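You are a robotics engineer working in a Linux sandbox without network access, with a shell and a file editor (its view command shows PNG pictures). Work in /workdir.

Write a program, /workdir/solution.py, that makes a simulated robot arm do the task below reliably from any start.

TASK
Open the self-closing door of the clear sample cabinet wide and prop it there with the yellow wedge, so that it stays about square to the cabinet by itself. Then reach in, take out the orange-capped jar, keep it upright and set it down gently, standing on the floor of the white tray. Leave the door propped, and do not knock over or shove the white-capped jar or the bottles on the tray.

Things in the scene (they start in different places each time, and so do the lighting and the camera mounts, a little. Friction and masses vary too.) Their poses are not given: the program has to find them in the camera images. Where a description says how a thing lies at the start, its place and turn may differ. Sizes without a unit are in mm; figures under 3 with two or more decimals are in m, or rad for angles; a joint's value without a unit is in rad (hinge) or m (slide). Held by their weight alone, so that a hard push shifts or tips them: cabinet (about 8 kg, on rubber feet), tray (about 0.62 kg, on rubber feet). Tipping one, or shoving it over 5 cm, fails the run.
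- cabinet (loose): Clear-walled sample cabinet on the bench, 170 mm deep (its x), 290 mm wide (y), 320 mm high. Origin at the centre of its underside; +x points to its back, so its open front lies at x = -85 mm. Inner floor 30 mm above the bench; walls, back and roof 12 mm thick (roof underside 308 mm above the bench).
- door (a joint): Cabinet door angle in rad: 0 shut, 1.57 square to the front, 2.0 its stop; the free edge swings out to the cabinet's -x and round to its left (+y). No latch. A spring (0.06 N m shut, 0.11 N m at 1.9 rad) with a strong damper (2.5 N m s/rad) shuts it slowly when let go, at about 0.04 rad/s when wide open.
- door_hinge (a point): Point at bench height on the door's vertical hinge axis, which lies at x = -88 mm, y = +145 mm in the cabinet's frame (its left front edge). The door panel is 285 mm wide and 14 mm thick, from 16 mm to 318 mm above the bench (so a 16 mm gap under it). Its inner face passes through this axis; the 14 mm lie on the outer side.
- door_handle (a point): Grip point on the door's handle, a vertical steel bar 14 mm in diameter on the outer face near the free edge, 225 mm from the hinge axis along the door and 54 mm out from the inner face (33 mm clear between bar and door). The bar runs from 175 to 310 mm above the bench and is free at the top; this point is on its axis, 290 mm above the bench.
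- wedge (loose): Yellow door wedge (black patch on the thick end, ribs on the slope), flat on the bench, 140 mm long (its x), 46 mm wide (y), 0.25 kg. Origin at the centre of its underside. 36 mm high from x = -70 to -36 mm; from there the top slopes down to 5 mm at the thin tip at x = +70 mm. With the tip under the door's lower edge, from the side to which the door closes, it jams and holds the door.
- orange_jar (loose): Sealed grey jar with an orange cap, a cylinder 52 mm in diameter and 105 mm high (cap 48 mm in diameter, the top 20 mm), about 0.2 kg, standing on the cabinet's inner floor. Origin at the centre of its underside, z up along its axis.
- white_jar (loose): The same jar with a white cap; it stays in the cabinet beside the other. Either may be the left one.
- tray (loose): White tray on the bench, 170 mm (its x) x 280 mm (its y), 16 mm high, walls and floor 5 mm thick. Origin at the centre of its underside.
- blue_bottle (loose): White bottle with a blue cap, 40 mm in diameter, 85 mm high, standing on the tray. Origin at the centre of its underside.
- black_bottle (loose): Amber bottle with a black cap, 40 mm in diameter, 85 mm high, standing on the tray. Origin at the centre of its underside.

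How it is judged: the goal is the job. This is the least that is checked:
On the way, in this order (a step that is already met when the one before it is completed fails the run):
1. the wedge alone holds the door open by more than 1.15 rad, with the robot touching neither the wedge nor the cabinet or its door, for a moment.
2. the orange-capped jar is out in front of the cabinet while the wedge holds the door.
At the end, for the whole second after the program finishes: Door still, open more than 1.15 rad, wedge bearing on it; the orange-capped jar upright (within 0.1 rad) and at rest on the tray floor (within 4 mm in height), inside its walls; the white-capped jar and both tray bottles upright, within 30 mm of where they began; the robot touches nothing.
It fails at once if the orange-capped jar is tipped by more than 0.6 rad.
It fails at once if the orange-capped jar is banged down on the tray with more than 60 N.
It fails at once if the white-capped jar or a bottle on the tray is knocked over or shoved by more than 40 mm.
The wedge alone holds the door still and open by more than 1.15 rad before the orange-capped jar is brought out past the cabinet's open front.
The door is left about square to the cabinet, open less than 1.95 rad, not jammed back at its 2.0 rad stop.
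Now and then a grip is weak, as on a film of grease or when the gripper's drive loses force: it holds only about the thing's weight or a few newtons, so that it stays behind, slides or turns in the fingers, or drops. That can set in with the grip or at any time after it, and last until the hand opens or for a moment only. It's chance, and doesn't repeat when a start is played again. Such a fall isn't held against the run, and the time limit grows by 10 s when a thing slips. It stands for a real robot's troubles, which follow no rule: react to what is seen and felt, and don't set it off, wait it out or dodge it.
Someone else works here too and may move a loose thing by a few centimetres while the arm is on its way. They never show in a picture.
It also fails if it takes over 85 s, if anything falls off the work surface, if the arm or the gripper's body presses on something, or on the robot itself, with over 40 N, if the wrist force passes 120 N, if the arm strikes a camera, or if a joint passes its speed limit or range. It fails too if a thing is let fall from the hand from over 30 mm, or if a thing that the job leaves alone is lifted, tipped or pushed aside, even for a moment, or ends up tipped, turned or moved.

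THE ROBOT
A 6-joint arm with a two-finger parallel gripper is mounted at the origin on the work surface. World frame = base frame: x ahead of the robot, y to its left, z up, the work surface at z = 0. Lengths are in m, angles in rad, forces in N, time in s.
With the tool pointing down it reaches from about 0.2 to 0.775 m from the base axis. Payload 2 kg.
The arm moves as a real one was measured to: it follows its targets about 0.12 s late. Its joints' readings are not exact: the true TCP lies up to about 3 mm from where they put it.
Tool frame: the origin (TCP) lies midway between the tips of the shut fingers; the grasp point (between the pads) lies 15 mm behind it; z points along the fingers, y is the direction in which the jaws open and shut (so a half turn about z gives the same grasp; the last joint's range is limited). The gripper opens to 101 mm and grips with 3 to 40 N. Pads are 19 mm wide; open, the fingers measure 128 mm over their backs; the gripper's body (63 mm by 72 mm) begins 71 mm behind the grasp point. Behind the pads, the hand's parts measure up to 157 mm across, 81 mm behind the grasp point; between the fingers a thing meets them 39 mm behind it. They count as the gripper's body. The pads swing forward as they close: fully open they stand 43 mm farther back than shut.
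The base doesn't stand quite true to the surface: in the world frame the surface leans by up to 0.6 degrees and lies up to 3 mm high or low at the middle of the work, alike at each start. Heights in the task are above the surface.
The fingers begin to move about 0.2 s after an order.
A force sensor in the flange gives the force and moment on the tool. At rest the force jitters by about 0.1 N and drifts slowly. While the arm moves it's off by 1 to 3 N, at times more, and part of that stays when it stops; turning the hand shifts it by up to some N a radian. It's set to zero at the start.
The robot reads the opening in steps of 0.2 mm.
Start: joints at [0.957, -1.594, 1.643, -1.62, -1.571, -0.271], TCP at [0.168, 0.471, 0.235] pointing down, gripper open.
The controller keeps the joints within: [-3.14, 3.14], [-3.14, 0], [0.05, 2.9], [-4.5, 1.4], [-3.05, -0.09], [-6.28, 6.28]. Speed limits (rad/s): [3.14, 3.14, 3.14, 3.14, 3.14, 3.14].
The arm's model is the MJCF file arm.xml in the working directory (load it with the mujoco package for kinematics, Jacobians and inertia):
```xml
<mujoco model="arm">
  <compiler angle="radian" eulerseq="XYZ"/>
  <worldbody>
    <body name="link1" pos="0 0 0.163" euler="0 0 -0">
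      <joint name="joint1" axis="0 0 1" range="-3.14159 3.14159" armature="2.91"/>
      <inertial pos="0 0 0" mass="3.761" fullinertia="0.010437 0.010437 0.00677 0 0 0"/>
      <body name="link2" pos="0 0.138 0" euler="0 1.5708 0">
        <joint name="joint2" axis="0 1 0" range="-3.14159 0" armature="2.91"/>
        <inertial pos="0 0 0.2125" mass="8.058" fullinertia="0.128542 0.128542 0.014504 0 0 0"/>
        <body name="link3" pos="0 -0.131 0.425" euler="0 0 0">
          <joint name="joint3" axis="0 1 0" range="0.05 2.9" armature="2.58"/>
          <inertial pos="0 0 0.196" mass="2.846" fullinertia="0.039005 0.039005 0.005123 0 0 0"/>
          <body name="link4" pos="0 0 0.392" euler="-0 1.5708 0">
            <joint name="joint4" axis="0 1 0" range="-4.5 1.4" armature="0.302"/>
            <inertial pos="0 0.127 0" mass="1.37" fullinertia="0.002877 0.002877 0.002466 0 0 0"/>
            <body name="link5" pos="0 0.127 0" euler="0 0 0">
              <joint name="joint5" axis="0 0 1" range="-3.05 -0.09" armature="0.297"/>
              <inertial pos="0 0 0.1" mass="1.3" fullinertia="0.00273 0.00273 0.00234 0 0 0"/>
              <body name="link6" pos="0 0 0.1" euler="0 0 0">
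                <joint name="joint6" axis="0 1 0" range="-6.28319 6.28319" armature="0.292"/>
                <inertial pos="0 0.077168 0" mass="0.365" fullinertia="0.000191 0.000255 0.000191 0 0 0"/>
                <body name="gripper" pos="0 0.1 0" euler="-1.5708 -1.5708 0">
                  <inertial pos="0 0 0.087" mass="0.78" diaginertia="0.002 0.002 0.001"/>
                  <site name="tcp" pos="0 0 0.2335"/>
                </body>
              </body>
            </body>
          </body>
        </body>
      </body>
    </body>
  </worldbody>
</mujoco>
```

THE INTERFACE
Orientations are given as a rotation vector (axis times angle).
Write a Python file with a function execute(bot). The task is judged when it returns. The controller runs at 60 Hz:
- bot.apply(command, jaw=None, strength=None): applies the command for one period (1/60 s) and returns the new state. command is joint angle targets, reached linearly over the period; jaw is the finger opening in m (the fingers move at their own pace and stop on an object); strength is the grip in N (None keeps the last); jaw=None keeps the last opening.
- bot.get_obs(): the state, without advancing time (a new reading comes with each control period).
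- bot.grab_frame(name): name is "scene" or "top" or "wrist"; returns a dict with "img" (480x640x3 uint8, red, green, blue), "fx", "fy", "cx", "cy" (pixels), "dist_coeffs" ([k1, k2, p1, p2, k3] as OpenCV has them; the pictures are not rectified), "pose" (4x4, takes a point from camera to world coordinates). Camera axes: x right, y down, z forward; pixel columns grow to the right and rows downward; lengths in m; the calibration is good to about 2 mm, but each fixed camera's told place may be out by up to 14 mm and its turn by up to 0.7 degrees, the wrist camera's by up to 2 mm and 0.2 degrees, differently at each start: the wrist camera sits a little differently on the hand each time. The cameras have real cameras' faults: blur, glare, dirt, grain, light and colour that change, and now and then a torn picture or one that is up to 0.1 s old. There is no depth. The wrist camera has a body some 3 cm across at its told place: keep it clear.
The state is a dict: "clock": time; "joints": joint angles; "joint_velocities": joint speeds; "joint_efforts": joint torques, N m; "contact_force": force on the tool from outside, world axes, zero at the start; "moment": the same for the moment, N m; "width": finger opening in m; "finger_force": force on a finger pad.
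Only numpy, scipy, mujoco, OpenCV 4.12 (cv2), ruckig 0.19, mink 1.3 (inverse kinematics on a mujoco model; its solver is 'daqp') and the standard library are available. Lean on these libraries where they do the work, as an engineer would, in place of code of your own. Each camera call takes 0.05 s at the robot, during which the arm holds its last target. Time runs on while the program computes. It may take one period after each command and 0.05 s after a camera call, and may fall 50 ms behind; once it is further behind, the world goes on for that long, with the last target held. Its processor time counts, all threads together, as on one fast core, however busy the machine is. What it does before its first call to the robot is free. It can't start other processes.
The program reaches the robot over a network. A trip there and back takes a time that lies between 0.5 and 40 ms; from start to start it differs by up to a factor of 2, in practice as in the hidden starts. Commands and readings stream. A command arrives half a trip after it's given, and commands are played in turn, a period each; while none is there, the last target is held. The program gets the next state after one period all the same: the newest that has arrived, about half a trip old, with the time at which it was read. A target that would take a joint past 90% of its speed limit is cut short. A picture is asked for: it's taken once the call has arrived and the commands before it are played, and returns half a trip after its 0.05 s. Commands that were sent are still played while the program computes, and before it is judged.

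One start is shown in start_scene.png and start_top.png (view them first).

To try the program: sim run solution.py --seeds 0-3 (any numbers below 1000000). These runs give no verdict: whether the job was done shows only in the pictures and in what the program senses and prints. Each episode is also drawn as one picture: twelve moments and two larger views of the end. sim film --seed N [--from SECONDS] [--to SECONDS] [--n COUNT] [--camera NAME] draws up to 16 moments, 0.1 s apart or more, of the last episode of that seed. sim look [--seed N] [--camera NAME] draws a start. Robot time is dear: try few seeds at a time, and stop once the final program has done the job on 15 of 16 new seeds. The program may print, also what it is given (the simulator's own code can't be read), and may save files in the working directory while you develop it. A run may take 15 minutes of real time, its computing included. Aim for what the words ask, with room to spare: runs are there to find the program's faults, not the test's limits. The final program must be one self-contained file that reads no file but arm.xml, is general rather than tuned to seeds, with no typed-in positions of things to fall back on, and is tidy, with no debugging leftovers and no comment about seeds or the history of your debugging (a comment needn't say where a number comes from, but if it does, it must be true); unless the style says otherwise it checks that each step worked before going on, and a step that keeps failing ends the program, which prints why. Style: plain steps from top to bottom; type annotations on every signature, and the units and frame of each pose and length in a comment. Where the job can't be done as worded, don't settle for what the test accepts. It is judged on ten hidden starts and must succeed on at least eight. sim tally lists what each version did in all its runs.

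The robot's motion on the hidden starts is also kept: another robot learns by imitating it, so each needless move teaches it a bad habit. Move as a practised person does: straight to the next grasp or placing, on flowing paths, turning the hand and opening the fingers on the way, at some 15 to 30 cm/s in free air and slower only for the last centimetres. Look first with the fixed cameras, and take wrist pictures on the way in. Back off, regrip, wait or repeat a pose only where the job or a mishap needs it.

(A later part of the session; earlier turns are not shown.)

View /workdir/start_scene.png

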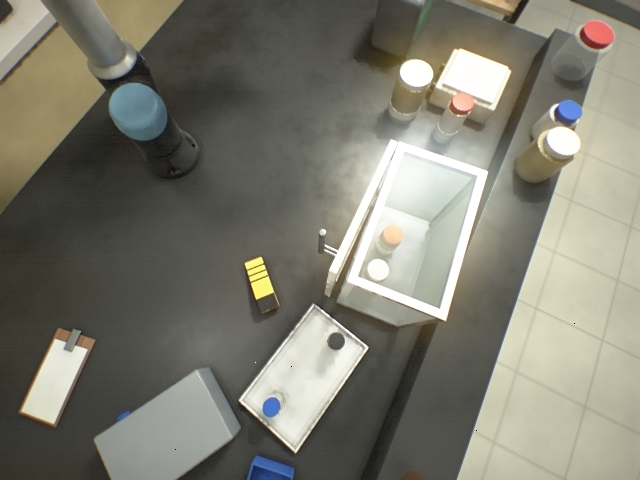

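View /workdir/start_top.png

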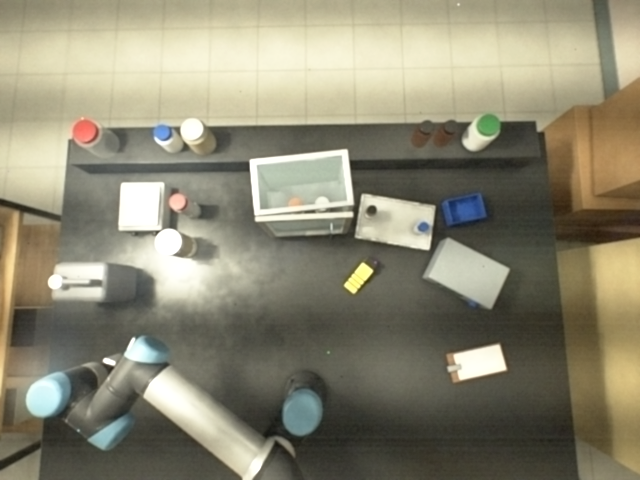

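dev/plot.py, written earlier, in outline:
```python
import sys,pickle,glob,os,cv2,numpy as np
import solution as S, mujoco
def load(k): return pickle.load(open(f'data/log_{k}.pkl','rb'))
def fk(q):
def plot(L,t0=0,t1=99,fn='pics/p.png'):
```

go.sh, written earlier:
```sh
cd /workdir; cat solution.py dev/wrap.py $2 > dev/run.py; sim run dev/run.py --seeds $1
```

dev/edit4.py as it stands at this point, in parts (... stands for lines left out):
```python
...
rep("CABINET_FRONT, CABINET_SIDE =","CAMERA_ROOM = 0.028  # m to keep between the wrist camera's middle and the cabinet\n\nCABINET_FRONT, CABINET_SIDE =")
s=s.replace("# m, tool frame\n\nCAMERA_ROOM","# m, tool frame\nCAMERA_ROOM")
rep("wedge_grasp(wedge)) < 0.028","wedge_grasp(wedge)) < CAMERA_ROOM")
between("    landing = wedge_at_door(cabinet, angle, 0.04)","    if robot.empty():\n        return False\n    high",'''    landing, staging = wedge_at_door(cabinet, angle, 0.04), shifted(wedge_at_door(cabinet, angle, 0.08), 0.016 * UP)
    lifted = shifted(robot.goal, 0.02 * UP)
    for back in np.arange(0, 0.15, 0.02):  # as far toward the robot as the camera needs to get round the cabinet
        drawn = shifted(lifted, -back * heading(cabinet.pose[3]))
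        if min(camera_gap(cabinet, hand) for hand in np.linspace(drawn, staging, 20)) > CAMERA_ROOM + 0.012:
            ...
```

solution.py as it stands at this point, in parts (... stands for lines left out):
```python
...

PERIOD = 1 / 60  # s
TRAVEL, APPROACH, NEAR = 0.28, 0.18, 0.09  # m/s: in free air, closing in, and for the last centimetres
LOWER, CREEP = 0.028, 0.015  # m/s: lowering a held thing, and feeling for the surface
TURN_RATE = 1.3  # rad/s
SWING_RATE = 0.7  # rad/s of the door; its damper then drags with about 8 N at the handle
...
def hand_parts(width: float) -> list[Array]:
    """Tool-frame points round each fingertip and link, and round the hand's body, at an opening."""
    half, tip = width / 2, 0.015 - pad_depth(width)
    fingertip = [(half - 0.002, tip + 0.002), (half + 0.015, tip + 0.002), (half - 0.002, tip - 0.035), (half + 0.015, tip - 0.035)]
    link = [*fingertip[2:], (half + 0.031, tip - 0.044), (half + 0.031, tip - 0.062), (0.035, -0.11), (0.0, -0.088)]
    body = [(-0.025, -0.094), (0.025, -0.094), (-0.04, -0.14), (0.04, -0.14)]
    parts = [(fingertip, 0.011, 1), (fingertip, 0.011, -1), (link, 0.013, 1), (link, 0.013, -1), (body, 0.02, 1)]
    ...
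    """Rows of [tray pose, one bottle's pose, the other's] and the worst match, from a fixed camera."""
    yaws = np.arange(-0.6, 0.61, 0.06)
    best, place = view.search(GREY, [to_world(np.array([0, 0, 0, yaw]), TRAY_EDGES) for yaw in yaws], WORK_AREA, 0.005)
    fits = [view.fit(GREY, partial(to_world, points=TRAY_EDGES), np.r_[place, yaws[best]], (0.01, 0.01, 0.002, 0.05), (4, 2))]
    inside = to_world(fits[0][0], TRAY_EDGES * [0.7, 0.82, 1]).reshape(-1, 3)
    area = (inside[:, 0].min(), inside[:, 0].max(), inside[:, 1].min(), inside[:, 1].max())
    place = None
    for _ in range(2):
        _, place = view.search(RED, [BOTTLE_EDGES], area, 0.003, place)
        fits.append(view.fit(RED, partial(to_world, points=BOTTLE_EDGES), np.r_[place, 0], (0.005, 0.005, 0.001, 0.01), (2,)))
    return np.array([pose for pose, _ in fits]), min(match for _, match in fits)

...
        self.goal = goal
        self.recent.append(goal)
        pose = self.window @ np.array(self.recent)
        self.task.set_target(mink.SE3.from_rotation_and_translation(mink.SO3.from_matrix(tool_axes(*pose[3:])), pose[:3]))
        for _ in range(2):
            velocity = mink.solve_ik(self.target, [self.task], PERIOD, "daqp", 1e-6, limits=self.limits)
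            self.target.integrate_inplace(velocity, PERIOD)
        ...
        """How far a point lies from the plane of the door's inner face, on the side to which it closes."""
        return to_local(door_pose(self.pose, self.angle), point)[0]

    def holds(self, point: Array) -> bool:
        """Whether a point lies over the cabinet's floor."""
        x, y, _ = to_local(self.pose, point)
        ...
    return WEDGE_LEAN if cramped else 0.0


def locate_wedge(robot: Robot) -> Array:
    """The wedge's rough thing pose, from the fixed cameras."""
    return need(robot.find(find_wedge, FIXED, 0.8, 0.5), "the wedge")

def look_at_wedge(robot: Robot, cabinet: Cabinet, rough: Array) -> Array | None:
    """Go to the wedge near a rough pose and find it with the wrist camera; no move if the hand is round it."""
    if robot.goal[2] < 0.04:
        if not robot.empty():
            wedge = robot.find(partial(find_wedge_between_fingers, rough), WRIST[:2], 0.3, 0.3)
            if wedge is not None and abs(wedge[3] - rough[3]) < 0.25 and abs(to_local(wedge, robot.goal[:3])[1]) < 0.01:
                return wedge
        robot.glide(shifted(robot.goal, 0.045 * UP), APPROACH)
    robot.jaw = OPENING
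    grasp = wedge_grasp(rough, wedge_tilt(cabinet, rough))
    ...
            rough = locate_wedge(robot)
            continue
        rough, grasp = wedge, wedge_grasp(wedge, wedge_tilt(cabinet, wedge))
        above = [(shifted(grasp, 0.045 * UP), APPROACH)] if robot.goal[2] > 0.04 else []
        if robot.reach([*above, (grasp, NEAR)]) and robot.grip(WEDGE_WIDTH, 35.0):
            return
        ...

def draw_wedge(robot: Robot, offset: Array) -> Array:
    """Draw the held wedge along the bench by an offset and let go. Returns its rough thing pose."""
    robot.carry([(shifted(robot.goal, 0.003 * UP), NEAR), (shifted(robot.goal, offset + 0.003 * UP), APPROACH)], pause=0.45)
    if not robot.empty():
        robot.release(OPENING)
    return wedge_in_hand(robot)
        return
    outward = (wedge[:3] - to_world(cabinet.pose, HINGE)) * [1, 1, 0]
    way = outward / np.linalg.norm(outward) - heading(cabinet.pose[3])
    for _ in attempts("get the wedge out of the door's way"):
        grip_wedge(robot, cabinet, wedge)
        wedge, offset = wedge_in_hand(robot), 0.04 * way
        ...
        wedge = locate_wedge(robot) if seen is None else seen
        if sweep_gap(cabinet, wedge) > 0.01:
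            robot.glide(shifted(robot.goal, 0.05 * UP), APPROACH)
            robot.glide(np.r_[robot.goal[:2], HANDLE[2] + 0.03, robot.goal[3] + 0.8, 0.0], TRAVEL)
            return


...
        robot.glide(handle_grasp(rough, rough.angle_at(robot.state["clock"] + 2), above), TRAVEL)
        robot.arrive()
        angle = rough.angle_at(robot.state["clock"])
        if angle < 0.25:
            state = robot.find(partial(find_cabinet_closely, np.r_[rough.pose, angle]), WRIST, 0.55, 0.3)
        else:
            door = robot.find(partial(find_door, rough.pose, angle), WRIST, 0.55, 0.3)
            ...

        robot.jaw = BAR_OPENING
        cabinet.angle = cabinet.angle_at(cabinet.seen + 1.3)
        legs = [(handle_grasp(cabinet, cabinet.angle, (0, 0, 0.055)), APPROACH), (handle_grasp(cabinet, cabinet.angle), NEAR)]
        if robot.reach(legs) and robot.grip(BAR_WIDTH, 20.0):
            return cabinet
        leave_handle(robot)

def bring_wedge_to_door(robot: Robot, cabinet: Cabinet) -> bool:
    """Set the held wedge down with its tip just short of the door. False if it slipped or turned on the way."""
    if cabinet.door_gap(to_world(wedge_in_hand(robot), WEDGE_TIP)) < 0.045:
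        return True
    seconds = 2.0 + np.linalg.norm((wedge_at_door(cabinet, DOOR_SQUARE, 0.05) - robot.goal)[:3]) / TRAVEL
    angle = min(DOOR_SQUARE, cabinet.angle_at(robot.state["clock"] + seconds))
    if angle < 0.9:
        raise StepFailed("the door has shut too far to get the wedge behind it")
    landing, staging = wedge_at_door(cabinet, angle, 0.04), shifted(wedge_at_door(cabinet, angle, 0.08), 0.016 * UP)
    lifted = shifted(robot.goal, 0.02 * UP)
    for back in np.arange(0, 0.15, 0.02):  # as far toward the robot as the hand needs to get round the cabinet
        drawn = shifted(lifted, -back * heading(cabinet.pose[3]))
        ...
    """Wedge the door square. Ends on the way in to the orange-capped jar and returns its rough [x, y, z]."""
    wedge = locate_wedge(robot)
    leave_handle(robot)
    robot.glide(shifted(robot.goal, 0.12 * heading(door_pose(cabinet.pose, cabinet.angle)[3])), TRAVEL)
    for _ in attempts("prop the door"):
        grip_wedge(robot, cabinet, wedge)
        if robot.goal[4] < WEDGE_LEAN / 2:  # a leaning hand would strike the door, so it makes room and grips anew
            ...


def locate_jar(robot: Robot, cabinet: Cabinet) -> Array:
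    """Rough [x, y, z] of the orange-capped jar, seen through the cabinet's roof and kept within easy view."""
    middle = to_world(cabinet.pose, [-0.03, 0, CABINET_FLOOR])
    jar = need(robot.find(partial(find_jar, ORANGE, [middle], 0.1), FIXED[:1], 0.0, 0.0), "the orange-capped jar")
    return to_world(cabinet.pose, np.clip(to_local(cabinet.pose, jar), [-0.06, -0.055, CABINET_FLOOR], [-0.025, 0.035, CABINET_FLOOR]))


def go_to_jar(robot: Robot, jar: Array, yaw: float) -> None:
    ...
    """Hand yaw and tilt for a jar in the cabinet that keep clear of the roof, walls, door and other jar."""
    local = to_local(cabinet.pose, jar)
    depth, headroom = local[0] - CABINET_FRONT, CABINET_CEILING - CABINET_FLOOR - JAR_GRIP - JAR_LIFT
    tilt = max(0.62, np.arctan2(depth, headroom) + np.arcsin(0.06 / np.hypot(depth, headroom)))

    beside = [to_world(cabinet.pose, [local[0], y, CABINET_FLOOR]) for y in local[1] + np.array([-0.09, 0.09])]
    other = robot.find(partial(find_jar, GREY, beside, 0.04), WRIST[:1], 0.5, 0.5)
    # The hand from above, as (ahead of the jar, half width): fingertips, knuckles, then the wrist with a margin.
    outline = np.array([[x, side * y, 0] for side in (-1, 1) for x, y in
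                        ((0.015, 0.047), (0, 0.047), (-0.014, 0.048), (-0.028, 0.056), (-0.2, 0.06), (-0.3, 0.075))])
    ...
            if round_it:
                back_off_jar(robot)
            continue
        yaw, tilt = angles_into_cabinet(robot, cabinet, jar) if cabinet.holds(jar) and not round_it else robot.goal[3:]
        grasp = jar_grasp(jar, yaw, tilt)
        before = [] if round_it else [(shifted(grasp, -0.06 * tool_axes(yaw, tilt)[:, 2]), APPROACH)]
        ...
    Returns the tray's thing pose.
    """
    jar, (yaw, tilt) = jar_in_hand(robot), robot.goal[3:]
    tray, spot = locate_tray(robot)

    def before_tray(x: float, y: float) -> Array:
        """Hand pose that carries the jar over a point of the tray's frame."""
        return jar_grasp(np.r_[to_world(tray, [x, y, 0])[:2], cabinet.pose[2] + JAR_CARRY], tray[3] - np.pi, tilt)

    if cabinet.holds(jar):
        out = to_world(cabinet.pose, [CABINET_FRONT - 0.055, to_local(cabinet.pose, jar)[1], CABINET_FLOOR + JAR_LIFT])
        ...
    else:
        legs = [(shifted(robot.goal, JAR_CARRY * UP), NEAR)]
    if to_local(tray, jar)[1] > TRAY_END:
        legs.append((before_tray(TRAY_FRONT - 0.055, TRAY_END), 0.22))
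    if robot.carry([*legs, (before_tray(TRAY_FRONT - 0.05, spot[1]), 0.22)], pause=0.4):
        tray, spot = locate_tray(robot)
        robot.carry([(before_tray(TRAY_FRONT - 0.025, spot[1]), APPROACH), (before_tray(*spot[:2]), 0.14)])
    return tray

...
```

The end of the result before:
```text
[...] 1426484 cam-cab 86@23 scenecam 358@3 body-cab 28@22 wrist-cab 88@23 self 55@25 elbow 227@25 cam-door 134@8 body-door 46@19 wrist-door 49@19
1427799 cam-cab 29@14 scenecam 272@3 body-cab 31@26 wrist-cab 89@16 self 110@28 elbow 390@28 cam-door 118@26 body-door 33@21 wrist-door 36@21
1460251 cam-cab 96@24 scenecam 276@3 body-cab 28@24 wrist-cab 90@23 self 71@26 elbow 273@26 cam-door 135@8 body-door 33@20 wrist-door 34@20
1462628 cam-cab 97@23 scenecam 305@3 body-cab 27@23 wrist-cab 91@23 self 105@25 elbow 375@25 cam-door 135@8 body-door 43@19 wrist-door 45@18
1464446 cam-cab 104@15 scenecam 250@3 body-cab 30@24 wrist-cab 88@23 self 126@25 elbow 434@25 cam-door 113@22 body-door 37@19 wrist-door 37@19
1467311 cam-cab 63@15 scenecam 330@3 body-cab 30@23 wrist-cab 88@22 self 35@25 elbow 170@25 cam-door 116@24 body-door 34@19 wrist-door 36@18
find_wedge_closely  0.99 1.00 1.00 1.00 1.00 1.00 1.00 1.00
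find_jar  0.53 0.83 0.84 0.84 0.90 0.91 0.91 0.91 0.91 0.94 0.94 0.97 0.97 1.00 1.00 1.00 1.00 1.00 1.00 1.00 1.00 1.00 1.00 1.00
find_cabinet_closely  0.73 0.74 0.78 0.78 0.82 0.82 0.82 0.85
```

```bash
cd /workdir; sim film --seed 100 --from 21.3 --to 25 --n 12 --camera wrist; sim film --seed 107 --from 24 --to 26.5 --n 4 --camera top;sim film --seed 107 --from 24 --to 26.5 --n 4 --camera scene; python - <<'E'
import sys;sys.path.insert(0,'dev')
from plot import *
import glob
T=[];C=[]
for f in sorted(glob.glob('data/start_*.pkl')):
    v=S.View(pickle.load(open(f,'rb'))['scene'],np.zeros(3),[]); T.append(S.find_tray(v)[0][0]); C.append(S.find_cabinet(v)[0])
print(np.sort(np.array(T)[:,0]).round(3), np.sort(np.array(C)[:,0]).round(3))
fs=sorted(glob.glob('pics/part_*_107.png'),key=os.path.getmtime)[-2:]
cv2.imwrite('pics/f.png',np.vstack([cv2.imread(f) for f in [sorted(glob.glob('pics/part_*_100.png'))[-1]]+fs]))
E
```

View /workdir/pics/f.png

```text
picture: /workdir/pics/part_6_100.png
picture: /workdir/pics/part_7_107.png
picture: /workdir/pics/part_8_107.png
[0.52  0.554 0.561 0.571 0.579 0.582 0.582 0.586 0.592 0.593 0.595 0.595
 0.597 0.599 0.6   0.6   0.6   0.6   0.601 0.601 0.602 0.603 0.604 0.607
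 0.608 0.611 0.613 0.616 0.617 0.62  0.622 0.623 0.623 0.625 0.626 0.628
 0.641 0.642 0.645 0.654] [0.627 0.648 0.659 0.659 0.662 0.662 0.663 0.667 0.668 0.67  0.67  0.672
 0.674 0.674 0.676 0.677 0.677 0.679 0.686 0.686 0.687 0.688 0.691 0.693
 0.693 0.693 0.694 0.697 0.697 0.697 0.701 0.702 0.702 0.702 0.704 0.708
 0.708 0.709 0.71  0.713]
```

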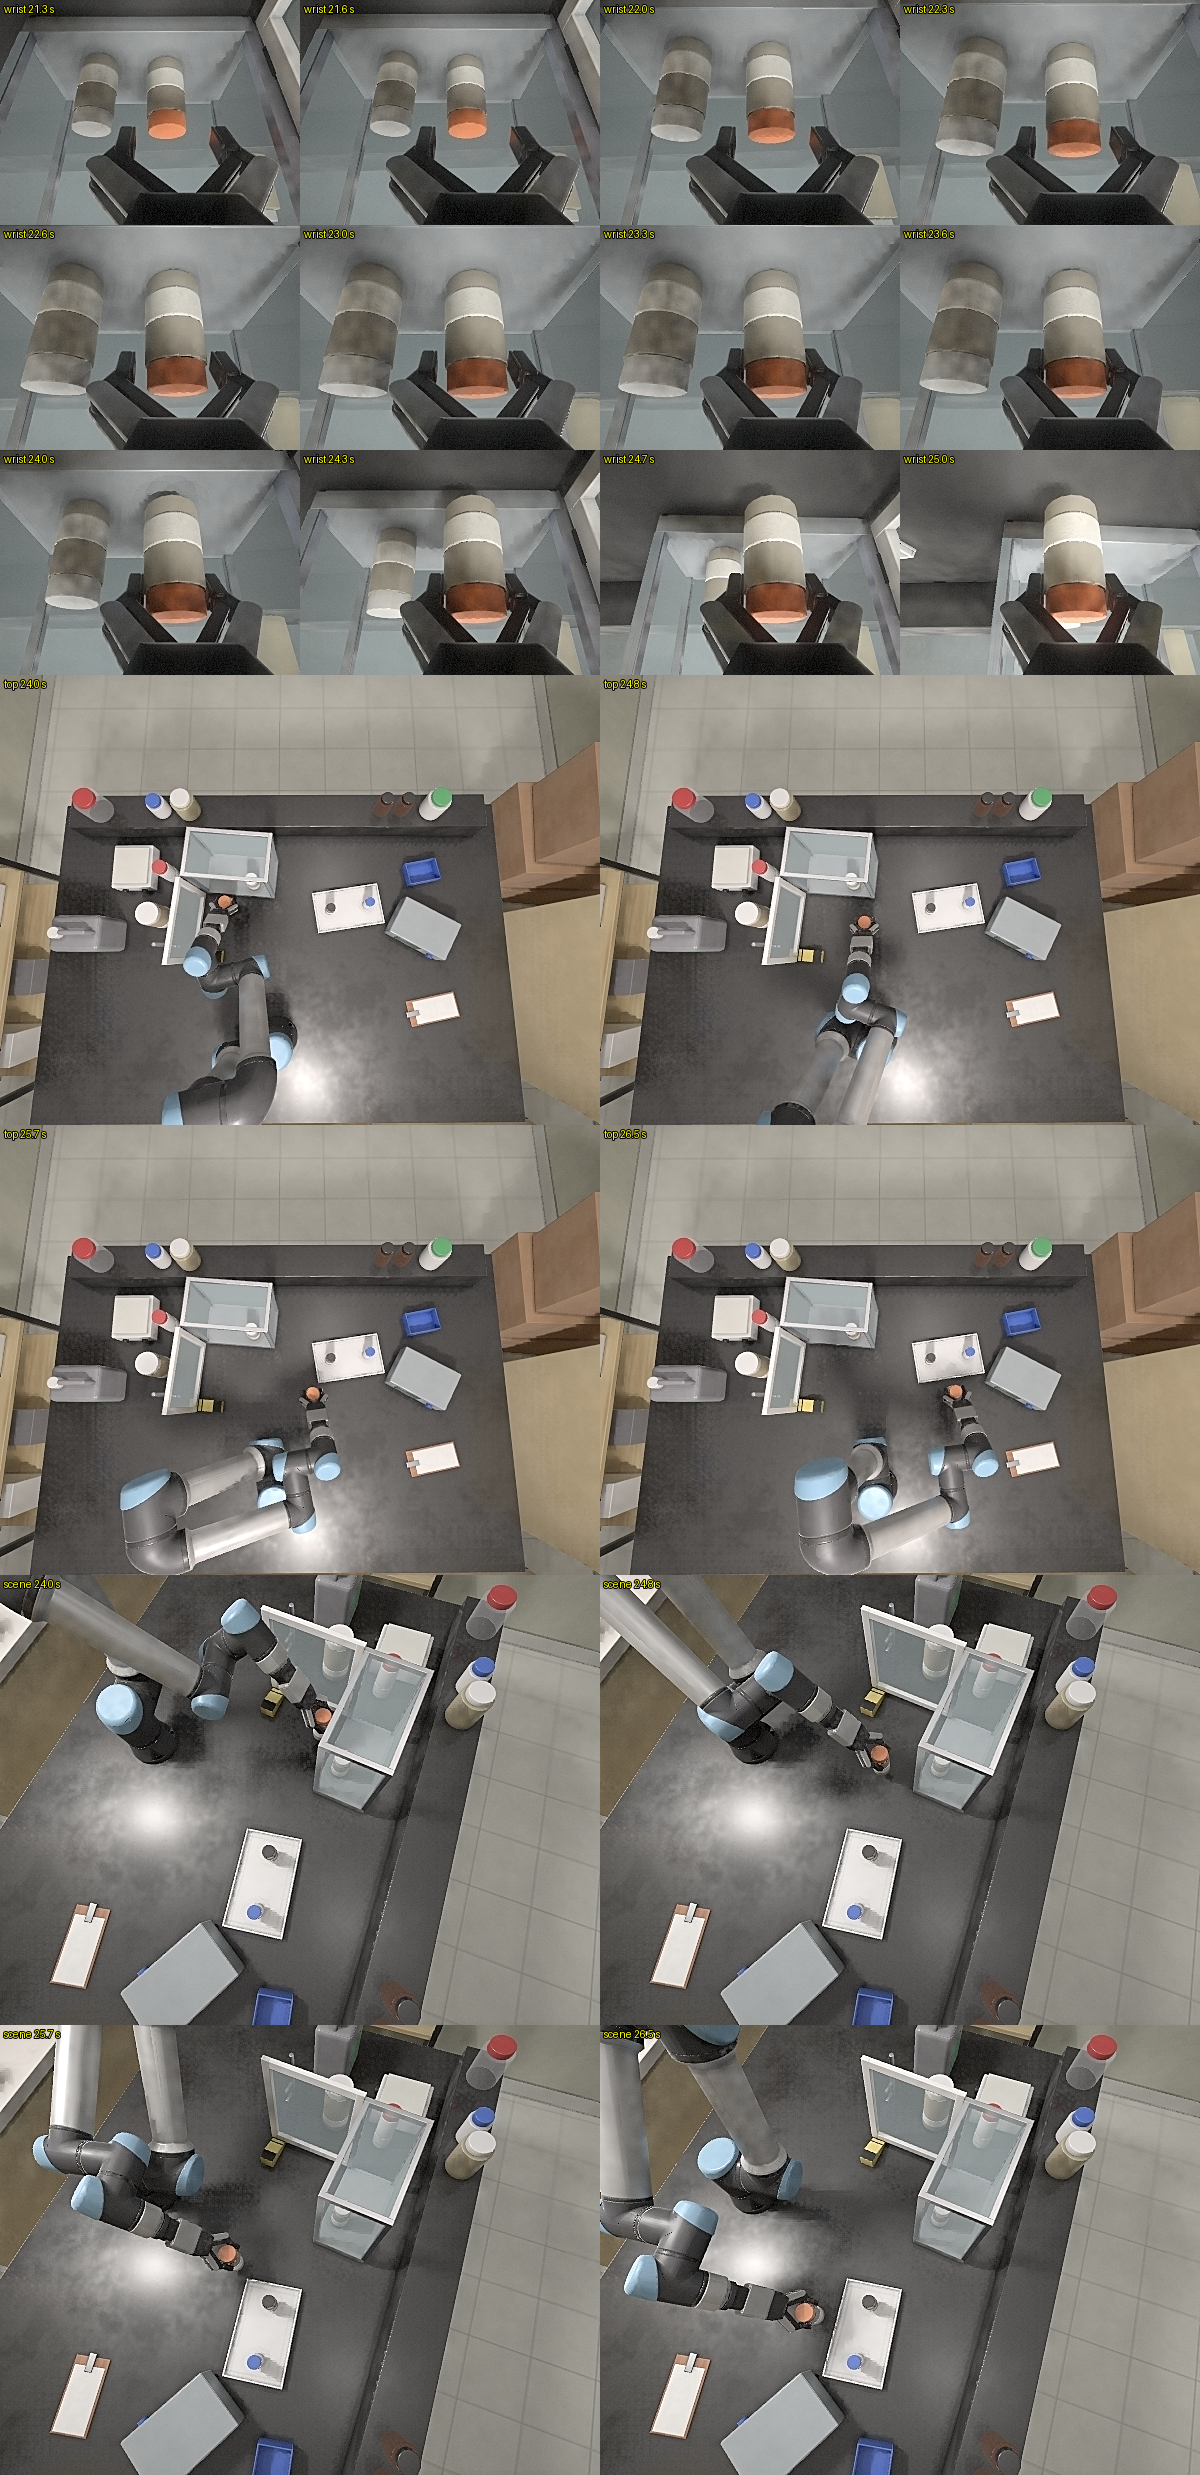

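```bash
cd /workdir; cat > dev/edit9.py <<'E'
exec(open('dev/ed.py').read())
rep("TRAY_FRONT - 0.055, TRAY_END), 0.22","TRAY_FRONT - 0.047, TRAY_END), CARRY")
rep("TRAY_FRONT - 0.05, spot[1]), 0.22","TRAY_FRONT - 0.043, spot[1]), CARRY")
rep("robot.carry([(before_tray(TRAY_FRONT - 0.025, spot[1]), APPROACH), (before_tray(*spot[:2]), 0.14)])","robot.carry([(before_tray(TRAY_FRONT - 0.025, spot[1]), APPROACH), (before_tray(*spot[:2]), APPROACH)])")
s=s.replace("before_tray","over_tray")
rep("LOWER, CREEP =","CARRY = 0.22  # m/s with the jar in hand\nLOWER, CREEP =")
rep("        tray, spot = locate_tray(robot)\n        robot.carry","        tray, spot = locate_tray(robot)  # it may have been moved meanwhile\n        robot.carry")
rep('''        self.task.set_target(mink.SE3.from_rotation_and_translation(mink.SO3.from_matrix(tool_axes(*pose[3:])), pose[:3]))
''','''        turn = mink.SO3.from_matrix(tool_axes(*pose[3:]))
        self.task.set_target(mink.SE3.from_rotation_and_translation(turn, pose[:3]))
''')
rep('''    fingertip = [(half - 0.002, tip + 0.002), (half + 0.015, tip + 0.002), (half - 0.002, tip - 0.035), (half + 0.015, tip - 0.035)]
''','''    fingertip = [(half + y, tip + z) for z in (0.002, -0.035) for y in (-0.002, 0.015)]
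''')
rep('''    return to_world(cabinet.pose, np.clip(to_local(cabinet.pose, jar), [-0.06, -0.055, CABINET_FLOOR], [-0.025, 0.035, CABINET_FLOOR]))
''','''    # Cabinet frame limits that keep the hand at its lookout outside the cabinet and away from the door.
    x, y = np.clip(to_local(cabinet.pose, jar)[:2], (-0.06, -0.055), (-0.025, 0.035))
    return to_world(cabinet.pose, [x, y, CABINET_FLOOR])
''')
rep("seen through the cabinet's roof and kept within easy view.","seen through the cabinet's roof; it only aims the wrist camera.")
rep('''    fits = [view.fit(GREY, partial(to_world, points=TRAY_EDGES), np.r_[place, yaws[best]], (0.01, 0.01, 0.002, 0.05), (4, 2))]
''','''    tray_model, bottle_model = partial(to_world, points=TRAY_EDGES), partial(to_world, points=BOTTLE_EDGES)
    fits = [view.fit(GREY, tray_model, np.r_[place, yaws[best]], (0.01, 0.01, 0.002, 0.05), (4, 2))]
''')
rep("view.fit(RED, partial(to_world, points=BOTTLE_EDGES),","view.fit(RED, bottle_model,")
rep('''    robot.carry([(shifted(robot.goal, 0.003 * UP), NEAR), (shifted(robot.goal, offset + 0.003 * UP), APPROACH)], pause=0.45)
''','''    lifted = shifted(robot.goal, 0.003 * UP)
    robot.carry([(lifted, NEAR), (shifted(lifted, offset), APPROACH)], pause=0.45)
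''')
rep('''        legs = [(handle_grasp(cabinet, cabinet.angle, (0, 0, 0.055)), APPROACH), (handle_grasp(cabinet, cabinet.angle), NEAR)]
        if robot.reach(legs) and''','''        grasp = handle_grasp(cabinet, cabinet.angle)
        if robot.reach([(shifted(grasp, 0.055 * UP), APPROACH), (grasp, NEAR)]) and''')
rep('''    landing, staging = wedge_at_door(cabinet, angle, 0.04), shifted(wedge_at_door(cabinet, angle, 0.08), 0.016 * UP)
''','''    landing = wedge_at_door(cabinet, angle, 0.04)
    staging = shifted(wedge_at_door(cabinet, angle, 0.08), 0.016 * UP)
''')
rep('''            if wedge is not None and abs(wedge[3] - rough[3]) < 0.25 and abs(to_local(wedge, robot.goal[:3])[1]) < 0.01:
                return wedge
''','''            if wedge is not None and abs(wedge[3] - rough[3]) < 0.25 and abs(to_local(wedge, robot.goal[:3])[1]) < 0.01:
                return wedge
''')
rep('''    if robot.goal[2] < 0.04:
        if not robot.empty():''','''    if at_bench(robot):
        if not robot.empty():''')
rep("[(shifted(grasp, 0.045 * UP), APPROACH)] if robot.goal[2] > 0.04 else []","[] if at_bench(robot) else [(shifted(grasp, 0.045 * UP), APPROACH)]")
rep('''def locate_wedge(''','''def at_bench(robot: Robot) -> bool:
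    """Whether the fingertips are about as low as the wedge."""
    return robot.goal[2] < 0.04


def locate_wedge(''')
rep('''    for _ in attempts("get the wedge out''','''    for _ in attempts("get the wedge out''')
rep('''            robot.glide(np.r_[robot.goal[:2], HANDLE[2] + 0.03, robot.goal[3] + 0.8, 0.0], TRAVEL)
''','''            # Up past the handle's top before closing in on it, with part of the turn toward it made on the way.
            robot.glide(np.r_[robot.goal[:2], HANDLE[2] + 0.03, robot.goal[3] + 0.8, 0.0], TRAVEL)
''')
rep('''        if angle < 0.25:
''','''        if angle < 0.25:  # only beside a nearly shut door is the roof in the picture too
''')
rep('''    robot.glide(shifted(robot.goal, 0.12 * heading(door_pose(cabinet.pose, cabinet.angle)[3])), TRAVEL)
''','''    across_door = heading(door_pose(cabinet.pose, cabinet.angle)[3])
    robot.glide(shifted(robot.goal, 0.12 * across_door), TRAVEL)
''')
rep('''    if cabinet.door_gap(to_world(wedge_in_hand(robot), WEDGE_TIP)) < 0.045:
''','''    if cabinet.door_gap(to_world(wedge_in_hand(robot), WEDGE_TIP)) < 0.045:  # gripped anew at the door
''')
rep('''    tilt = max(0.62,''','''    # As steep as it can be with the tool's axis 60 mm from the roof's front edge once the jar is lifted.
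    tilt = max(0.62,''')
rep('''    # The hand from above, as (ahead of the jar, half width): fingertips, knuckles, then the wrist with a margin.''','''    # The hand from above, as (ahead of the jar, half width) in m: fingertips, knuckles, then the wrist with a margin.''')
rep("def holds(self","def contains(self"); s=s.replace("cabinet.holds(","cabinet.contains(")
rep('''        yaw, tilt = angles_into_cabinet(robot, cabinet, jar) if cabinet.contains(jar) and not round_it else robot.goal[3:]
''','''        yaw, tilt = robot.goal[3:]
        if cabinet.contains(jar) and not round_it:
            yaw, tilt = angles_into_cabinet(robot, cabinet, jar)
''')
rep('''  edges: ''','''  area:       (x min, x max, y min, y max) of a search.
  match:      the share, 0 to 1, of a model's visible edges that were found in a picture.
  edges: ''')
save()
E
python dev/edit9.py; awk 'length>120{print FILENAME": "FNR": "length}' solution.py; sed -n '1,330p' solution.py
```

```bash
cd /workdir; echo "[(1,1.2,9,'weak'),(2,3.9,9,'weak'),(4,1.55,9,'weak')]" > dev/plan.txt; sh dev/go.sh 18 dev/inject.py | grep -v "find_roof\|find_tray\|find_jar scene\|find_wedge scene"
echo "[(2,1.4,0.6,'grease'),(4,4.0,0.06,'grease')]" > dev/plan.txt; sh dev/go.sh 19 dev/inject.py| grep -v "find_roof\|find_tray\|find_jar scene\|find_wedge scene"
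```

```text
solution.py: 278: 121
solution.py: 354: 123
solution.py: 919: 121
"""Prop the cabinet's door open with the wedge, then move the orange-capped jar to the tray.

Lengths are in m, angles in rad, forces in N and times in s. Points and poses are in the
world (robot base) frame unless a comment names another.
  thing pose: [x, y, z, yaw] of the thing's origin.
  hand pose:  [x, y, z, yaw, tilt] of the TCP. Yaw is the heading of the tool's x axis (the
              camera's side); tilt 0 points down, and a positive tilt puts the camera under the hand.
  area:       (x min, x max, y min, y max) of a search.
  match:      the share, 0 to 1, of a model's visible edges that were found in a picture.
  edges:      (n, 2, 3) short line pieces with the brighter side on their left, as a camera sees them.
"""
from __future__ import annotations

from collections import deque
from dataclasses import dataclass
from functools import partial
from typing import Any, Callable, Iterator, Sequence

import cv2
import mink
import mujoco
import numpy as np
from scipy.spatial.transform import Rotation

Array = np.ndarray
Test = Callable[[], bool]

PERIOD = 1 / 60  # s
TRAVEL, APPROACH, NEAR = 0.28, 0.18, 0.09  # m/s: in free air, closing in, and for the last centimetres
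CARRY = 0.22  # m/s with the jar in hand
LOWER, CREEP = 0.028, 0.015  # m/s: lowering a held thing, and feeling for the surface
TURN_RATE = 1.3  # rad/s
SWING_RATE = 0.7  # rad/s of the door; its damper then drags with about 8 N at the handle
TRIES = 5
UP = np.array([0.0, 0.0, 1.0])
WORK_AREA = (0.2, 0.8, -0.5, 0.4)  # m, x and y limits of the bench area that is searched
FIXED = ("scene", "top", "scene", "top")  # cameras to try in turn
WRIST = ("wrist",) * 3
# Balls round what stands out from the open hand (camera, knuckles, body): tool frame x, y, z and radius, m.
HAND_BALLS = np.array([[0.089, -0.022, -0.173, 0.016], [0, 0.05, -0.066, 0.015], [0, -0.05, -0.066, 0.015],
                       [0, 0, -0.14, 0.042], [0, 0, -0.3, 0.042]])
HAND_ROOM = 0.012  # m to keep between those and the cabinet

CABINET_FRONT, CABINET_SIDE = -0.085, 0.145  # m, cabinet frame x and |y|
CABINET_FLOOR, CABINET_CEILING = 0.030, 0.308  # m above the bench
HINGE = np.array([-0.088, 0.145, 0.0])  # m, cabinet frame
HANDLE = np.array([-0.054, -0.225, 0.298])  # m, door frame (at the hinge; the cabinet's axes when shut)
DOOR_WIDTH = 0.285  # m
DOOR_WIDE, DOOR_SQUARE = 1.86, np.pi / 2  # rad, where the door is let go and where it is propped
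BAR_WIDTH, WEDGE_WIDTH, JAR_WIDTH = 0.014, 0.046, 0.052  # m
BAR_OPENING, OPENING = 0.034, 0.066  # m between the open fingers: for the bar, and for wedge and jar
WEDGE_TIP = np.array([0.070, 0.0, 0.0])  # m, wedge frame
WEDGE_BITE = 0.0324  # m, wedge frame x at which the slope is as high as the gap under the door
WEDGE_LEAN = -0.6  # rad, the tilt that keeps the hand away from what is behind the wedge
WEDGE_RADIUS = 0.255  # m from the hinge, where the wedge goes under the door
JAR_GRIP = 0.082  # m above the jar's underside
JAR_LIFT = 0.018  # m above the cabinet's floor
JAR_CARRY = 0.031  # m above the bench: over the tray's wall, yet low enough to land upright if it slips
JAR_ROOM = 0.034  # m from the jar's axis to an edge that it is to stand clear of
TRAY_FRONT, TRAY_END = -0.085, 0.14  # m, tray frame x and |y|
TRAY_FLOOR = 0.005  # m above the bench


class StepFailed(Exception):
    """A step of the job could not be done."""


# ---------------------------------------------------------------- geometry


def heading(yaw: float) -> Array:
    """Horizontal unit vector at a yaw."""
    return np.array([np.cos(yaw), np.sin(yaw), 0.0])


def nearest_turn(yaw: float, reference: float) -> float:
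    """The same yaw, within half a turn of the reference."""
    return reference + (yaw - reference + np.pi) % (2 * np.pi) - np.pi


def to_world(pose: Array, points: Array | Sequence[float]) -> Array:
    """Points in a thing's frame to the world frame."""
    c, s = np.cos(pose[3]), np.sin(pose[3])
    return np.asarray(points) @ np.array([[c, s, 0], [-s, c, 0], [0, 0, 1]]) + pose[:3]


def to_local(pose: Array, points: Array) -> Array:
    """Points in the world frame to a thing's frame."""
    return to_world(np.array([0, 0, 0, -pose[3]]), points - pose[:3])


def door_pose(cabinet: Array, angle: float) -> Array:
    """Thing pose of the door frame at a door angle."""
    return np.r_[to_world(cabinet, HINGE), cabinet[3] - angle]


def tool_axes(yaw: float, tilt: float) -> Array:
    """Rotation from the tool frame to the world frame."""
    return Rotation.from_euler("ZYX", [yaw, tilt, np.pi]).as_matrix()


def pad_depth(width: float) -> float:
    """How far the middle of the pads lies behind the TCP; they swing back on 55 mm links."""
    return 0.070 - np.sqrt(0.055**2 - (width / 2 + 0.003) ** 2)


def hand_pose(point: Array, yaw: float, tilt: float, width: float) -> Array:
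    """Hand pose that puts the middle of the pads at a point when they are `width` apart."""
    return np.r_[point + pad_depth(width) * tool_axes(yaw, tilt)[:, 2], yaw, tilt]


def hand_parts(width: float) -> list[Array]:
    """Tool-frame points round each fingertip and link, and round the hand's body, at an opening."""
    half, tip = width / 2, 0.015 - pad_depth(width)
    fingertip = [(half + y, tip + z) for z in (0.002, -0.035) for y in (-0.002, 0.015)]
    link = [*fingertip[2:], (half + 0.031, tip - 0.044), (half + 0.031, tip - 0.062), (0.035, -0.11), (0.0, -0.088)]
    body = [(-0.025, -0.094), (0.025, -0.094), (-0.04, -0.14), (0.04, -0.14)]
    parts = [(fingertip, 0.011, 1), (fingertip, 0.011, -1), (link, 0.013, 1), (link, 0.013, -1), (body, 0.02, 1)]
    return [np.array([[x, side * y, z] for y, z in outline for x in (-thick, thick)]) for outline, thick, side in parts]


def shifted(hand: Array, offset: Array) -> Array:
    """A hand pose moved by an offset."""
    return hand + np.r_[offset, 0, 0]


# ---------------------------------------------------------------- edge models


def chain(points: Array) -> Array:
    """Edges between successive points."""
    return np.stack([points[:-1], points[1:]], axis=1)


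def rectangle(x: Sequence[float], y: Sequence[float], z: Sequence[float], step: float) -> Array:
    """Edges round a bright rectangle; z holds its heights at the two x limits."""
    corners = np.array([[x[0], y[0], z[0]], [x[1], y[0], z[1]], [x[1], y[1], z[1]], [x[0], y[1], z[0]]])
    sides = zip(corners, np.roll(corners, -1, axis=0))
    return np.concatenate([chain(np.linspace(a, b, 2 + int(np.linalg.norm(b - a) / step))) for a, b in sides])


def arc(centre: Array, radius: float, start: float, sweep: float, pieces: int) -> Array:
    """Edges along a horizontal arc, bright inside if the sweep is positive."""
    angles = start + np.linspace(0, sweep, pieces + 1)
    return chain(centre + radius * np.c_[np.cos(angles), np.sin(angles), 0 * angles])


def slope(start: float, end: float) -> Array:
    """Edges round the stretch of the wedge's slope between two x values of its frame."""
    return rectangle((start, end), (-0.023, 0.023), np.interp((start, end), (-0.036, 0.070), (0.036, 0.005)), 0.008)


# Each in its thing's own frame, m.
ROOF_EDGES = np.concatenate([rectangle((-0.085, 0.085), (-0.145, 0.145), (0.32, 0.32), 0.010),
                             rectangle((-0.071, 0.071), (-0.131, 0.131), (0.32, 0.32), 0.016)[:, ::-1]])
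DOOR_EDGES = rectangle((-0.014, 0.0), (-0.285, 0.0), (0.318, 0.318), 0.010)
BAR_EDGES = arc(np.r_[HANDLE[:2], 0.310], BAR_WIDTH / 2, 0, 2 * np.pi, 16)
SLOPE_EDGES = slope(-0.036, 0.070)
RIBBED_EDGES = np.concatenate([slope(-0.036, 0.010), slope(0.014, 0.028), slope(0.032, 0.046), slope(0.050, 0.070)])
SLOPE_MIDDLE = np.array([0.017, 0.0, 0.0])
RIBS = np.array([[[x, y, 0.0255 - 0.2925 * x] for y in (-0.012, 0, 0.012)] for x in (0.012, 0.030, 0.048)])
PLAIN_SLOPE = RIBS + [-0.027, 0, 0.008]
TRAY_EDGES = rectangle((-0.085, 0.085), (-0.14, 0.14), (0.016, 0.016), 0.012)
BOTTLE_EDGES = arc(0.09 * UP, 0.018, 0, -2 * np.pi, 20)


def cabinet_edges(state: Array) -> Array:
    """World edges of the roof's frame and the door's top; state is [cabinet pose, door angle]."""
    door = to_world(door_pose(state, state[4]), np.concatenate([DOOR_EDGES, BAR_EDGES]))
    return np.concatenate([to_world(state, ROOF_EDGES), door])


def cap_edges(eye: Array, jar: Array) -> Array:
    """World edges of the outline of a jar's cap as seen from `eye`; jar is its [x, y, z]."""
    away = np.arctan2(jar[1] - eye[1], jar[0] - eye[0])
    far = arc(jar + 0.105 * UP, 0.024, away - np.pi / 2, np.pi, 12)
    near = arc(jar + 0.085 * UP, 0.024, away + np.pi / 2, np.pi, 12)
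    return np.concatenate([far, chain(np.linspace(far[-1, 1], near[0, 0], 6)),
                           near, chain(np.linspace(near[-1, 1], far[0, 0], 6))])


# ---------------------------------------------------------------- vision

# Weights of red, green and blue that make a thing stand out bright.
GREY, RED = (0.3, 0.5, 0.2), (1.0, 0.0, 0.0)
YELLOW, ORANGE = (0.7, 0.7, -1.0), (1.0, 0.0, -1.0)


class View:
    """One picture with its calibration."""

    def __init__(self, frame: dict[str, Any], shift: Array, hidden: Sequence[Array]) -> None:
        """shift corrects the camera's place; each array of world points in `hidden` spans a part of the hand."""
        self.rgb = cv2.GaussianBlur(frame["img"], (0, 0), 1.0).astype(np.float32)
        self.focal = np.array([frame["fx"], frame["fy"]])
        self.centre = np.array([frame["cx"], frame["cy"]])
        self.radial = np.asarray(frame["dist_coeffs"])[[4, 1, 0]]
        self.axes = frame["pose"][:3, :3]
        self.eye = frame["pose"][:3, 3] + shift
        self.clear = np.zeros(self.rgb.shape[:2], np.float32)
        self.clear[4:-4, 4:-4] = 1
        for part in hidden:
            cv2.fillConvexPoly(self.clear, cv2.convexHull(self.project(part).astype(np.int32)), 0)

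    def project(self, points: Array) -> Array:
        """World points to pixels."""
        local = (points - self.eye) @ self.axes
        flat = local[..., :2] / np.maximum(local[..., 2:], 1e-3)
        r2 = np.minimum((flat**2).sum(-1, keepdims=True), 1.2)
        return flat * (1 + r2 * np.polyval(self.radial, r2)) * self.focal + self.centre

    def read(self, colour: Sequence[float], pixels: Array) -> Array:
        """Brightness in a colour at an (m, n, 2) array of pixels."""
        rgb = cv2.remap(self.rgb, pixels.astype(np.float32), None, cv2.INTER_LINEAR, borderMode=cv2.BORDER_REPLICATE)
        return rgb @ np.float32(colour)

    def sees(self, pixels: Array) -> Array:
        """Which of an (m, n, 2) array of pixels show the scene."""
        return cv2.remap(self.clear, pixels.astype(np.float32), None, cv2.INTER_NEAREST) > 0

    def search(self, colour: Sequence[float], shapes: Sequence[Array], area: Sequence[float], cell: float,
               avoid: Array | None = None) -> tuple[int, Array]:
        """Slide edge shapes over an area on a grid of `cell` m, keeping away from the point `avoid`.

        Returns which shape matches best, and the [x, y, 0] offset at which it does.
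        """
        level = shapes[0][..., 2].mean()
        eye = self.eye - [np.mean(area[:2]), np.mean(area[2:]), 0]
        shapes = [eye + (shape - eye) * (level - eye[2]) / (shape[..., 2:] - eye[2]) for shape in shapes]
        rim = int(max(np.abs(shape[..., :2]).max() for shape in shapes) / cell) + 2
        xs, ys = (np.arange(low - rim * cell, high + rim * cell, cell) for low, high in (area[:2], area[2:]))
        grid = np.stack(np.broadcast_arrays(xs[:, None], ys, level), axis=-1)
        pixels = self.project(grid)
        gx, gy = np.gradient(cv2.GaussianBlur(self.read(colour, pixels), (0, 0), 0.8))
        weight = self.sees(pixels) / (np.hypot(gx, gy) + 6)
        gx, gy = gx * weight, gy * weight
        places = grid[rim:-rim, rim:-rim] * [1, 1, 0]
        rows, columns = places.shape[:2]
        scores = np.zeros((len(shapes), rows, columns), np.float32)
        for score, shape in zip(scores, shapes):
            cells = np.rint(shape.mean(axis=1)[:, :2] / cell).astype(int) + rim
            along = shape[:, 1, :2] - shape[:, 0, :2]
            along /= np.linalg.norm(along, axis=1, keepdims=True) + 1e-9
            for (i, j), (tx, ty) in zip(cells.tolist(), along.tolist()):
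                score += tx * gy[i:i + rows, j:j + columns] - ty * gx[i:i + rows, j:j + columns]
        if avoid is not None:
            scores[:, np.linalg.norm((places - avoid)[..., :2], axis=-1) < 0.045] = -np.inf
        best, i, j = np.unravel_index(scores.argmax(), scores.shape)
        return int(best), places[i, j]

    def fit(self, colour: Sequence[float], model: Callable[[Array], Array], guess: Array, spread: Sequence[float],
            reaches: Sequence[int]) -> tuple[Array, float]:
        """Adjust a model's parameters until its world edges lie on the picture's.

        spread is the doubt about each guessed parameter, reaches how many pixels each pass looks aside.
        Returns the parameters and the share of the visible edges that match.
        """
        state, prior = np.array(guess, float), np.asarray(spread) ** -2.0
        for reach in reaches:
            ends = self.project(model(state))
            middle, along = ends.mean(axis=1), ends[:, 1] - ends[:, 0]
            normal = along[:, ::-1] * [1, -1] / np.linalg.norm(along, axis=1, keepdims=True)
            steps = np.arange(-reach - 1, reach + 1.1, 0.5)
            across = middle[:, None] + steps[:, None] * normal[:, None]
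            profile = np.mean([self.read(colour, across + part * along[:, None]) for part in (-0.3, 0, 0.3)], axis=0)
            rise, steps = (profile[:, 4:] - profile[:, :-4]) / 2, steps[2:-2]
            peak = (rise * np.exp(-0.5 * (steps / reach) ** 2)).argmax(axis=1)
            inner = np.clip(peak, 1, len(steps) - 2)
            before, top, after = (rise[np.arange(len(peak)), inner + k] for k in (-1, 0, 1))
            miss = steps[inner] + 0.25 * np.clip((before - after) / np.minimum(before - 2 * top + after, -1e-6), -2, 2)
            visible = self.sees(middle[None])[0]
            found = visible & (top > 2) & (peak == inner)
            nudged = [self.project(model(state + nudge)).mean(axis=1) for nudge in 1e-4 * np.eye(len(state))]
            jacobian = ((nudged - middle) * normal).sum(axis=-1).T / 1e-4
            change = np.zeros(len(state))
            for scale in np.geomspace(reach, max(0.7, reach / 6), 5):
                weighted = jacobian.T * found / (1 + ((miss - jacobian @ change) / scale) ** 2) ** 2 / 4
                change = np.linalg.solve(weighted @ jacobian + np.diag(prior), weighted @ miss + prior * (guess - state))
            state += change
        matched = found & (np.abs(miss - jacobian @ change) < 1.5)
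        return state, matched.sum() / max(visible.sum(), len(visible) / 4)


def around(point: Array, reach: float) -> tuple[float, float, float, float]:
    """The square search area that reaches this far from a point."""
    return point[0] - reach, point[0] + reach, point[1] - reach, point[1] + reach


def find_cabinet(view: View) -> tuple[Array, float]:
    """[cabinet pose, door angle] and match, from a fixed camera, with the door nearly shut."""
    states = [np.array([0, 0, 0, yaw, 0.02]) for yaw in np.arange(-0.4, 0.41, 0.04)]
    best, place = view.search(GREY, [cabinet_edges(state) for state in states], WORK_AREA, 0.004)
    guesses = [np.r_[place, states[best][3], angle] for angle in np.arange(0.01, 0.2, 0.04)]
    return best_of([view.fit(GREY, cabinet_edges, guess, (0.01, 0.01, 0.005, 0.05, 0.1), (3, 2)) for guess in guesses])


def find_cabinet_closely(rough: Array, view: View) -> tuple[Array, float]:
    """[cabinet pose, door angle] and match, from the wrist camera above the handle."""
    angles = np.unique(np.maximum(rough[4] + np.array([-0.06, -0.03, 0, 0.03]), 0))
    states = [np.r_[0, 0, 0, rough[3] + turn, angle] for turn in (-0.03, 0, 0.03) for angle in angles]
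    best, place = view.search(GREY, [cabinet_edges(state) for state in states], around(rough, 0.045), 0.002)
    return view.fit(GREY, cabinet_edges, np.r_[place, states[best][3:]], (0.005, 0.005, 0.003, 0.03, 0.03), (8, 4, 2))


def find_roof(cabinet: Array, view: View) -> tuple[Array, float]:
    """Cabinet pose and match as a fixed camera has it, near a known pose."""
    _, place = view.search(GREY, [to_world(cabinet * [0, 0, 1, 1], ROOF_EDGES)], around(cabinet, 0.03), 0.003)
    guess = np.r_[place[:2], cabinet[2:]]
    return view.fit(GREY, partial(to_world, points=ROOF_EDGES), guess, (0.01, 0.01, 0.005, 0.02), (3, 2))


def find_door(cabinet: Array, expected: float, view: View) -> tuple[Array, float]:
    """[door angle] and match, for a known cabinet pose."""
    def edges(angle: Array) -> Array:
        return to_world(door_pose(cabinet, angle[0]), DOOR_EDGES)

    angles = expected + np.arange(-0.4, 0.2, 0.025)
    return best_of([view.fit(GREY, edges, np.array([angle]), (0.05,), (6, 2)) for angle in angles])


def find_wedge(view: View) -> tuple[Array, float]:
    """Wedge pose and match, from a fixed camera. The dark ribs tell which end is the tip."""
    yaws = np.arange(0, np.pi, 0.12)
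    shapes = [to_world(np.array([0, 0, 0, yaw]), (SLOPE_EDGES - SLOPE_MIDDLE) * [1, 1, 0] + 0.02 * UP) for yaw in yaws]
    best, place = view.search(YELLOW, shapes, WORK_AREA, 0.005)
    options = []
    for yaw in (yaws[best], yaws[best] + np.pi):
        guess = np.r_[to_world(np.r_[place, yaw], -SLOPE_MIDDLE), yaw]
        pose, match = view.fit(GREY, partial(to_world, points=SLOPE_EDGES), guess, (0.01, 0.01, 0.003, 0.1), (3, 2))
        ribs, plain = (view.read(GREY, view.project(to_world(pose, points))).mean() for points in (RIBS, PLAIN_SLOPE))
```

```text
seed 18: stopped at 16.89 s: the arm or the gripper's body pressed on something with over 40 N (16.89 s, 0.12 s of it while the program computed)
  peaks (forces smoothed over 0.04 s; joint_speed as a share of its limit): {'wrist_N': 10.06, 'joint_speed': 0.35}; upsets: ['wedge was moved 35 mm at 11.0 s']
  printed:
      0.0 find_cabinet scene [ 0.689  0.127 -0.006 -0.117  0.039] 0.95 131ms
      2.8 find_cabinet_closely wrist [ 0.68   0.128 -0.002 -0.111 -0.   ] 0.78 15ms
      4.8 grip True w=0.0130 ff=18.3 [0.53  0.064 0.28  1.46  0.   ]
     11.6 find_wedge_closely wrist [ 0.522 -0.034 -0.001  3.034] 1.00 15ms
     13.8 grip True w=0.0450 ff=33.3 [ 0.554 -0.038  0.008 -0.108 -0.6  ]
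     15.1 find_wedge_between_fingers wrist [ 0.442 -0.024 -0.     3.032] 0.76 3ms
     16.2 grip True w=0.0450 ff=32.9 [ 0.474 -0.028  0.009 -0.109 -0.6  ]
seed 18 drawn, picture: /workdir/pics/film_78_18.png
1 run
seed 19: ran (38.28 s, 0.12 s of it while the program computed)
  peaks (forces smoothed over 0.04 s; joint_speed as a share of its limit): {'wrist_N': 17.91, 'joint_speed': 0.46}
  printed:
      0.0 find_cabinet scene [ 0.688  0.027 -0.005 -0.108  0.047] 0.99 133ms
      3.1 find_cabinet_closely wrist [ 0.696  0.02  -0.003 -0.119 -0.   ] 0.78 15ms
      5.0 grip True w=0.0130 ff=17.9 [ 0.545 -0.042  0.279  1.452  0.   ]
     12.2 find_wedge_closely wrist [ 0.33  -0.265  0.     2.207] 1.00 13ms
     14.2 grip True w=0.0453 ff=33.1 [ 0.357 -0.301  0.01  -0.934  0.   ]
     16.0 carry False w=0.0389 ff=34.5 [ 0.371  0.029  0.022 -1.569  0.   ]
     17.4 touch_down 0.0 w=-0.0000 ff=34.5 [ 0.371  0.029  0.007 -1.569  0.   ]
     17.4 find_door scene [1.49] 0.98 21ms
     18.5 find_wedge_closely wrist [0.364 0.124 0.    1.575] 0.17 11ms
     18.5 find_wedge_closely wrist [0.363 0.138 0.    1.606] 0.16 11ms
     18.5 find_wedge_closely wrist [0.363 0.138 0.    1.62 ] 0.10 11ms
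     19.8 find_wedge_closely wrist [ 0.363 -0.076 -0.001  1.853] 1.00 14ms
     21.9 grip True w=0.0453 ff=31.8 [ 0.376 -0.119  0.009 -1.289  0.   ]
     23.7 touch_down 0.0013297239410539133 w=0.0451 ff=36.6 [ 0.407 -0.001  0.008 -1.326  0.   ]
     26.3 find_door scene [1.57] 0.95 22ms
     28.9 find_door scene [1.57] 0.89 22ms
     28.9 find_jar wrist [0.669 0.059 0.026] 1.00 5ms
     28.9 find_jar wrist [ 0.655 -0.028  0.027] 0.76 4ms
     31.0 grip True w=0.0510 ff=25.4 [ 0.682  0.057  0.089 -3.261  0.62 ]
     35.4 touch_down 0.01634808464242396 w=0.0499 ff=29.7 [ 0.535 -0.289  0.082 -3.316  0.62 ]
     36.8 find_jar wrist [ 0.521 -0.288  0.003] 0.97 7ms
     36.8 find_door scene [1.568] 0.97 18ms
    Done: the jar stands on the tray and the door is propped at 1.57 rad.
    data/log_1602284.pkl
seed 19 drawn, picture: /workdir/pics/film_79_19.png
1 run
```

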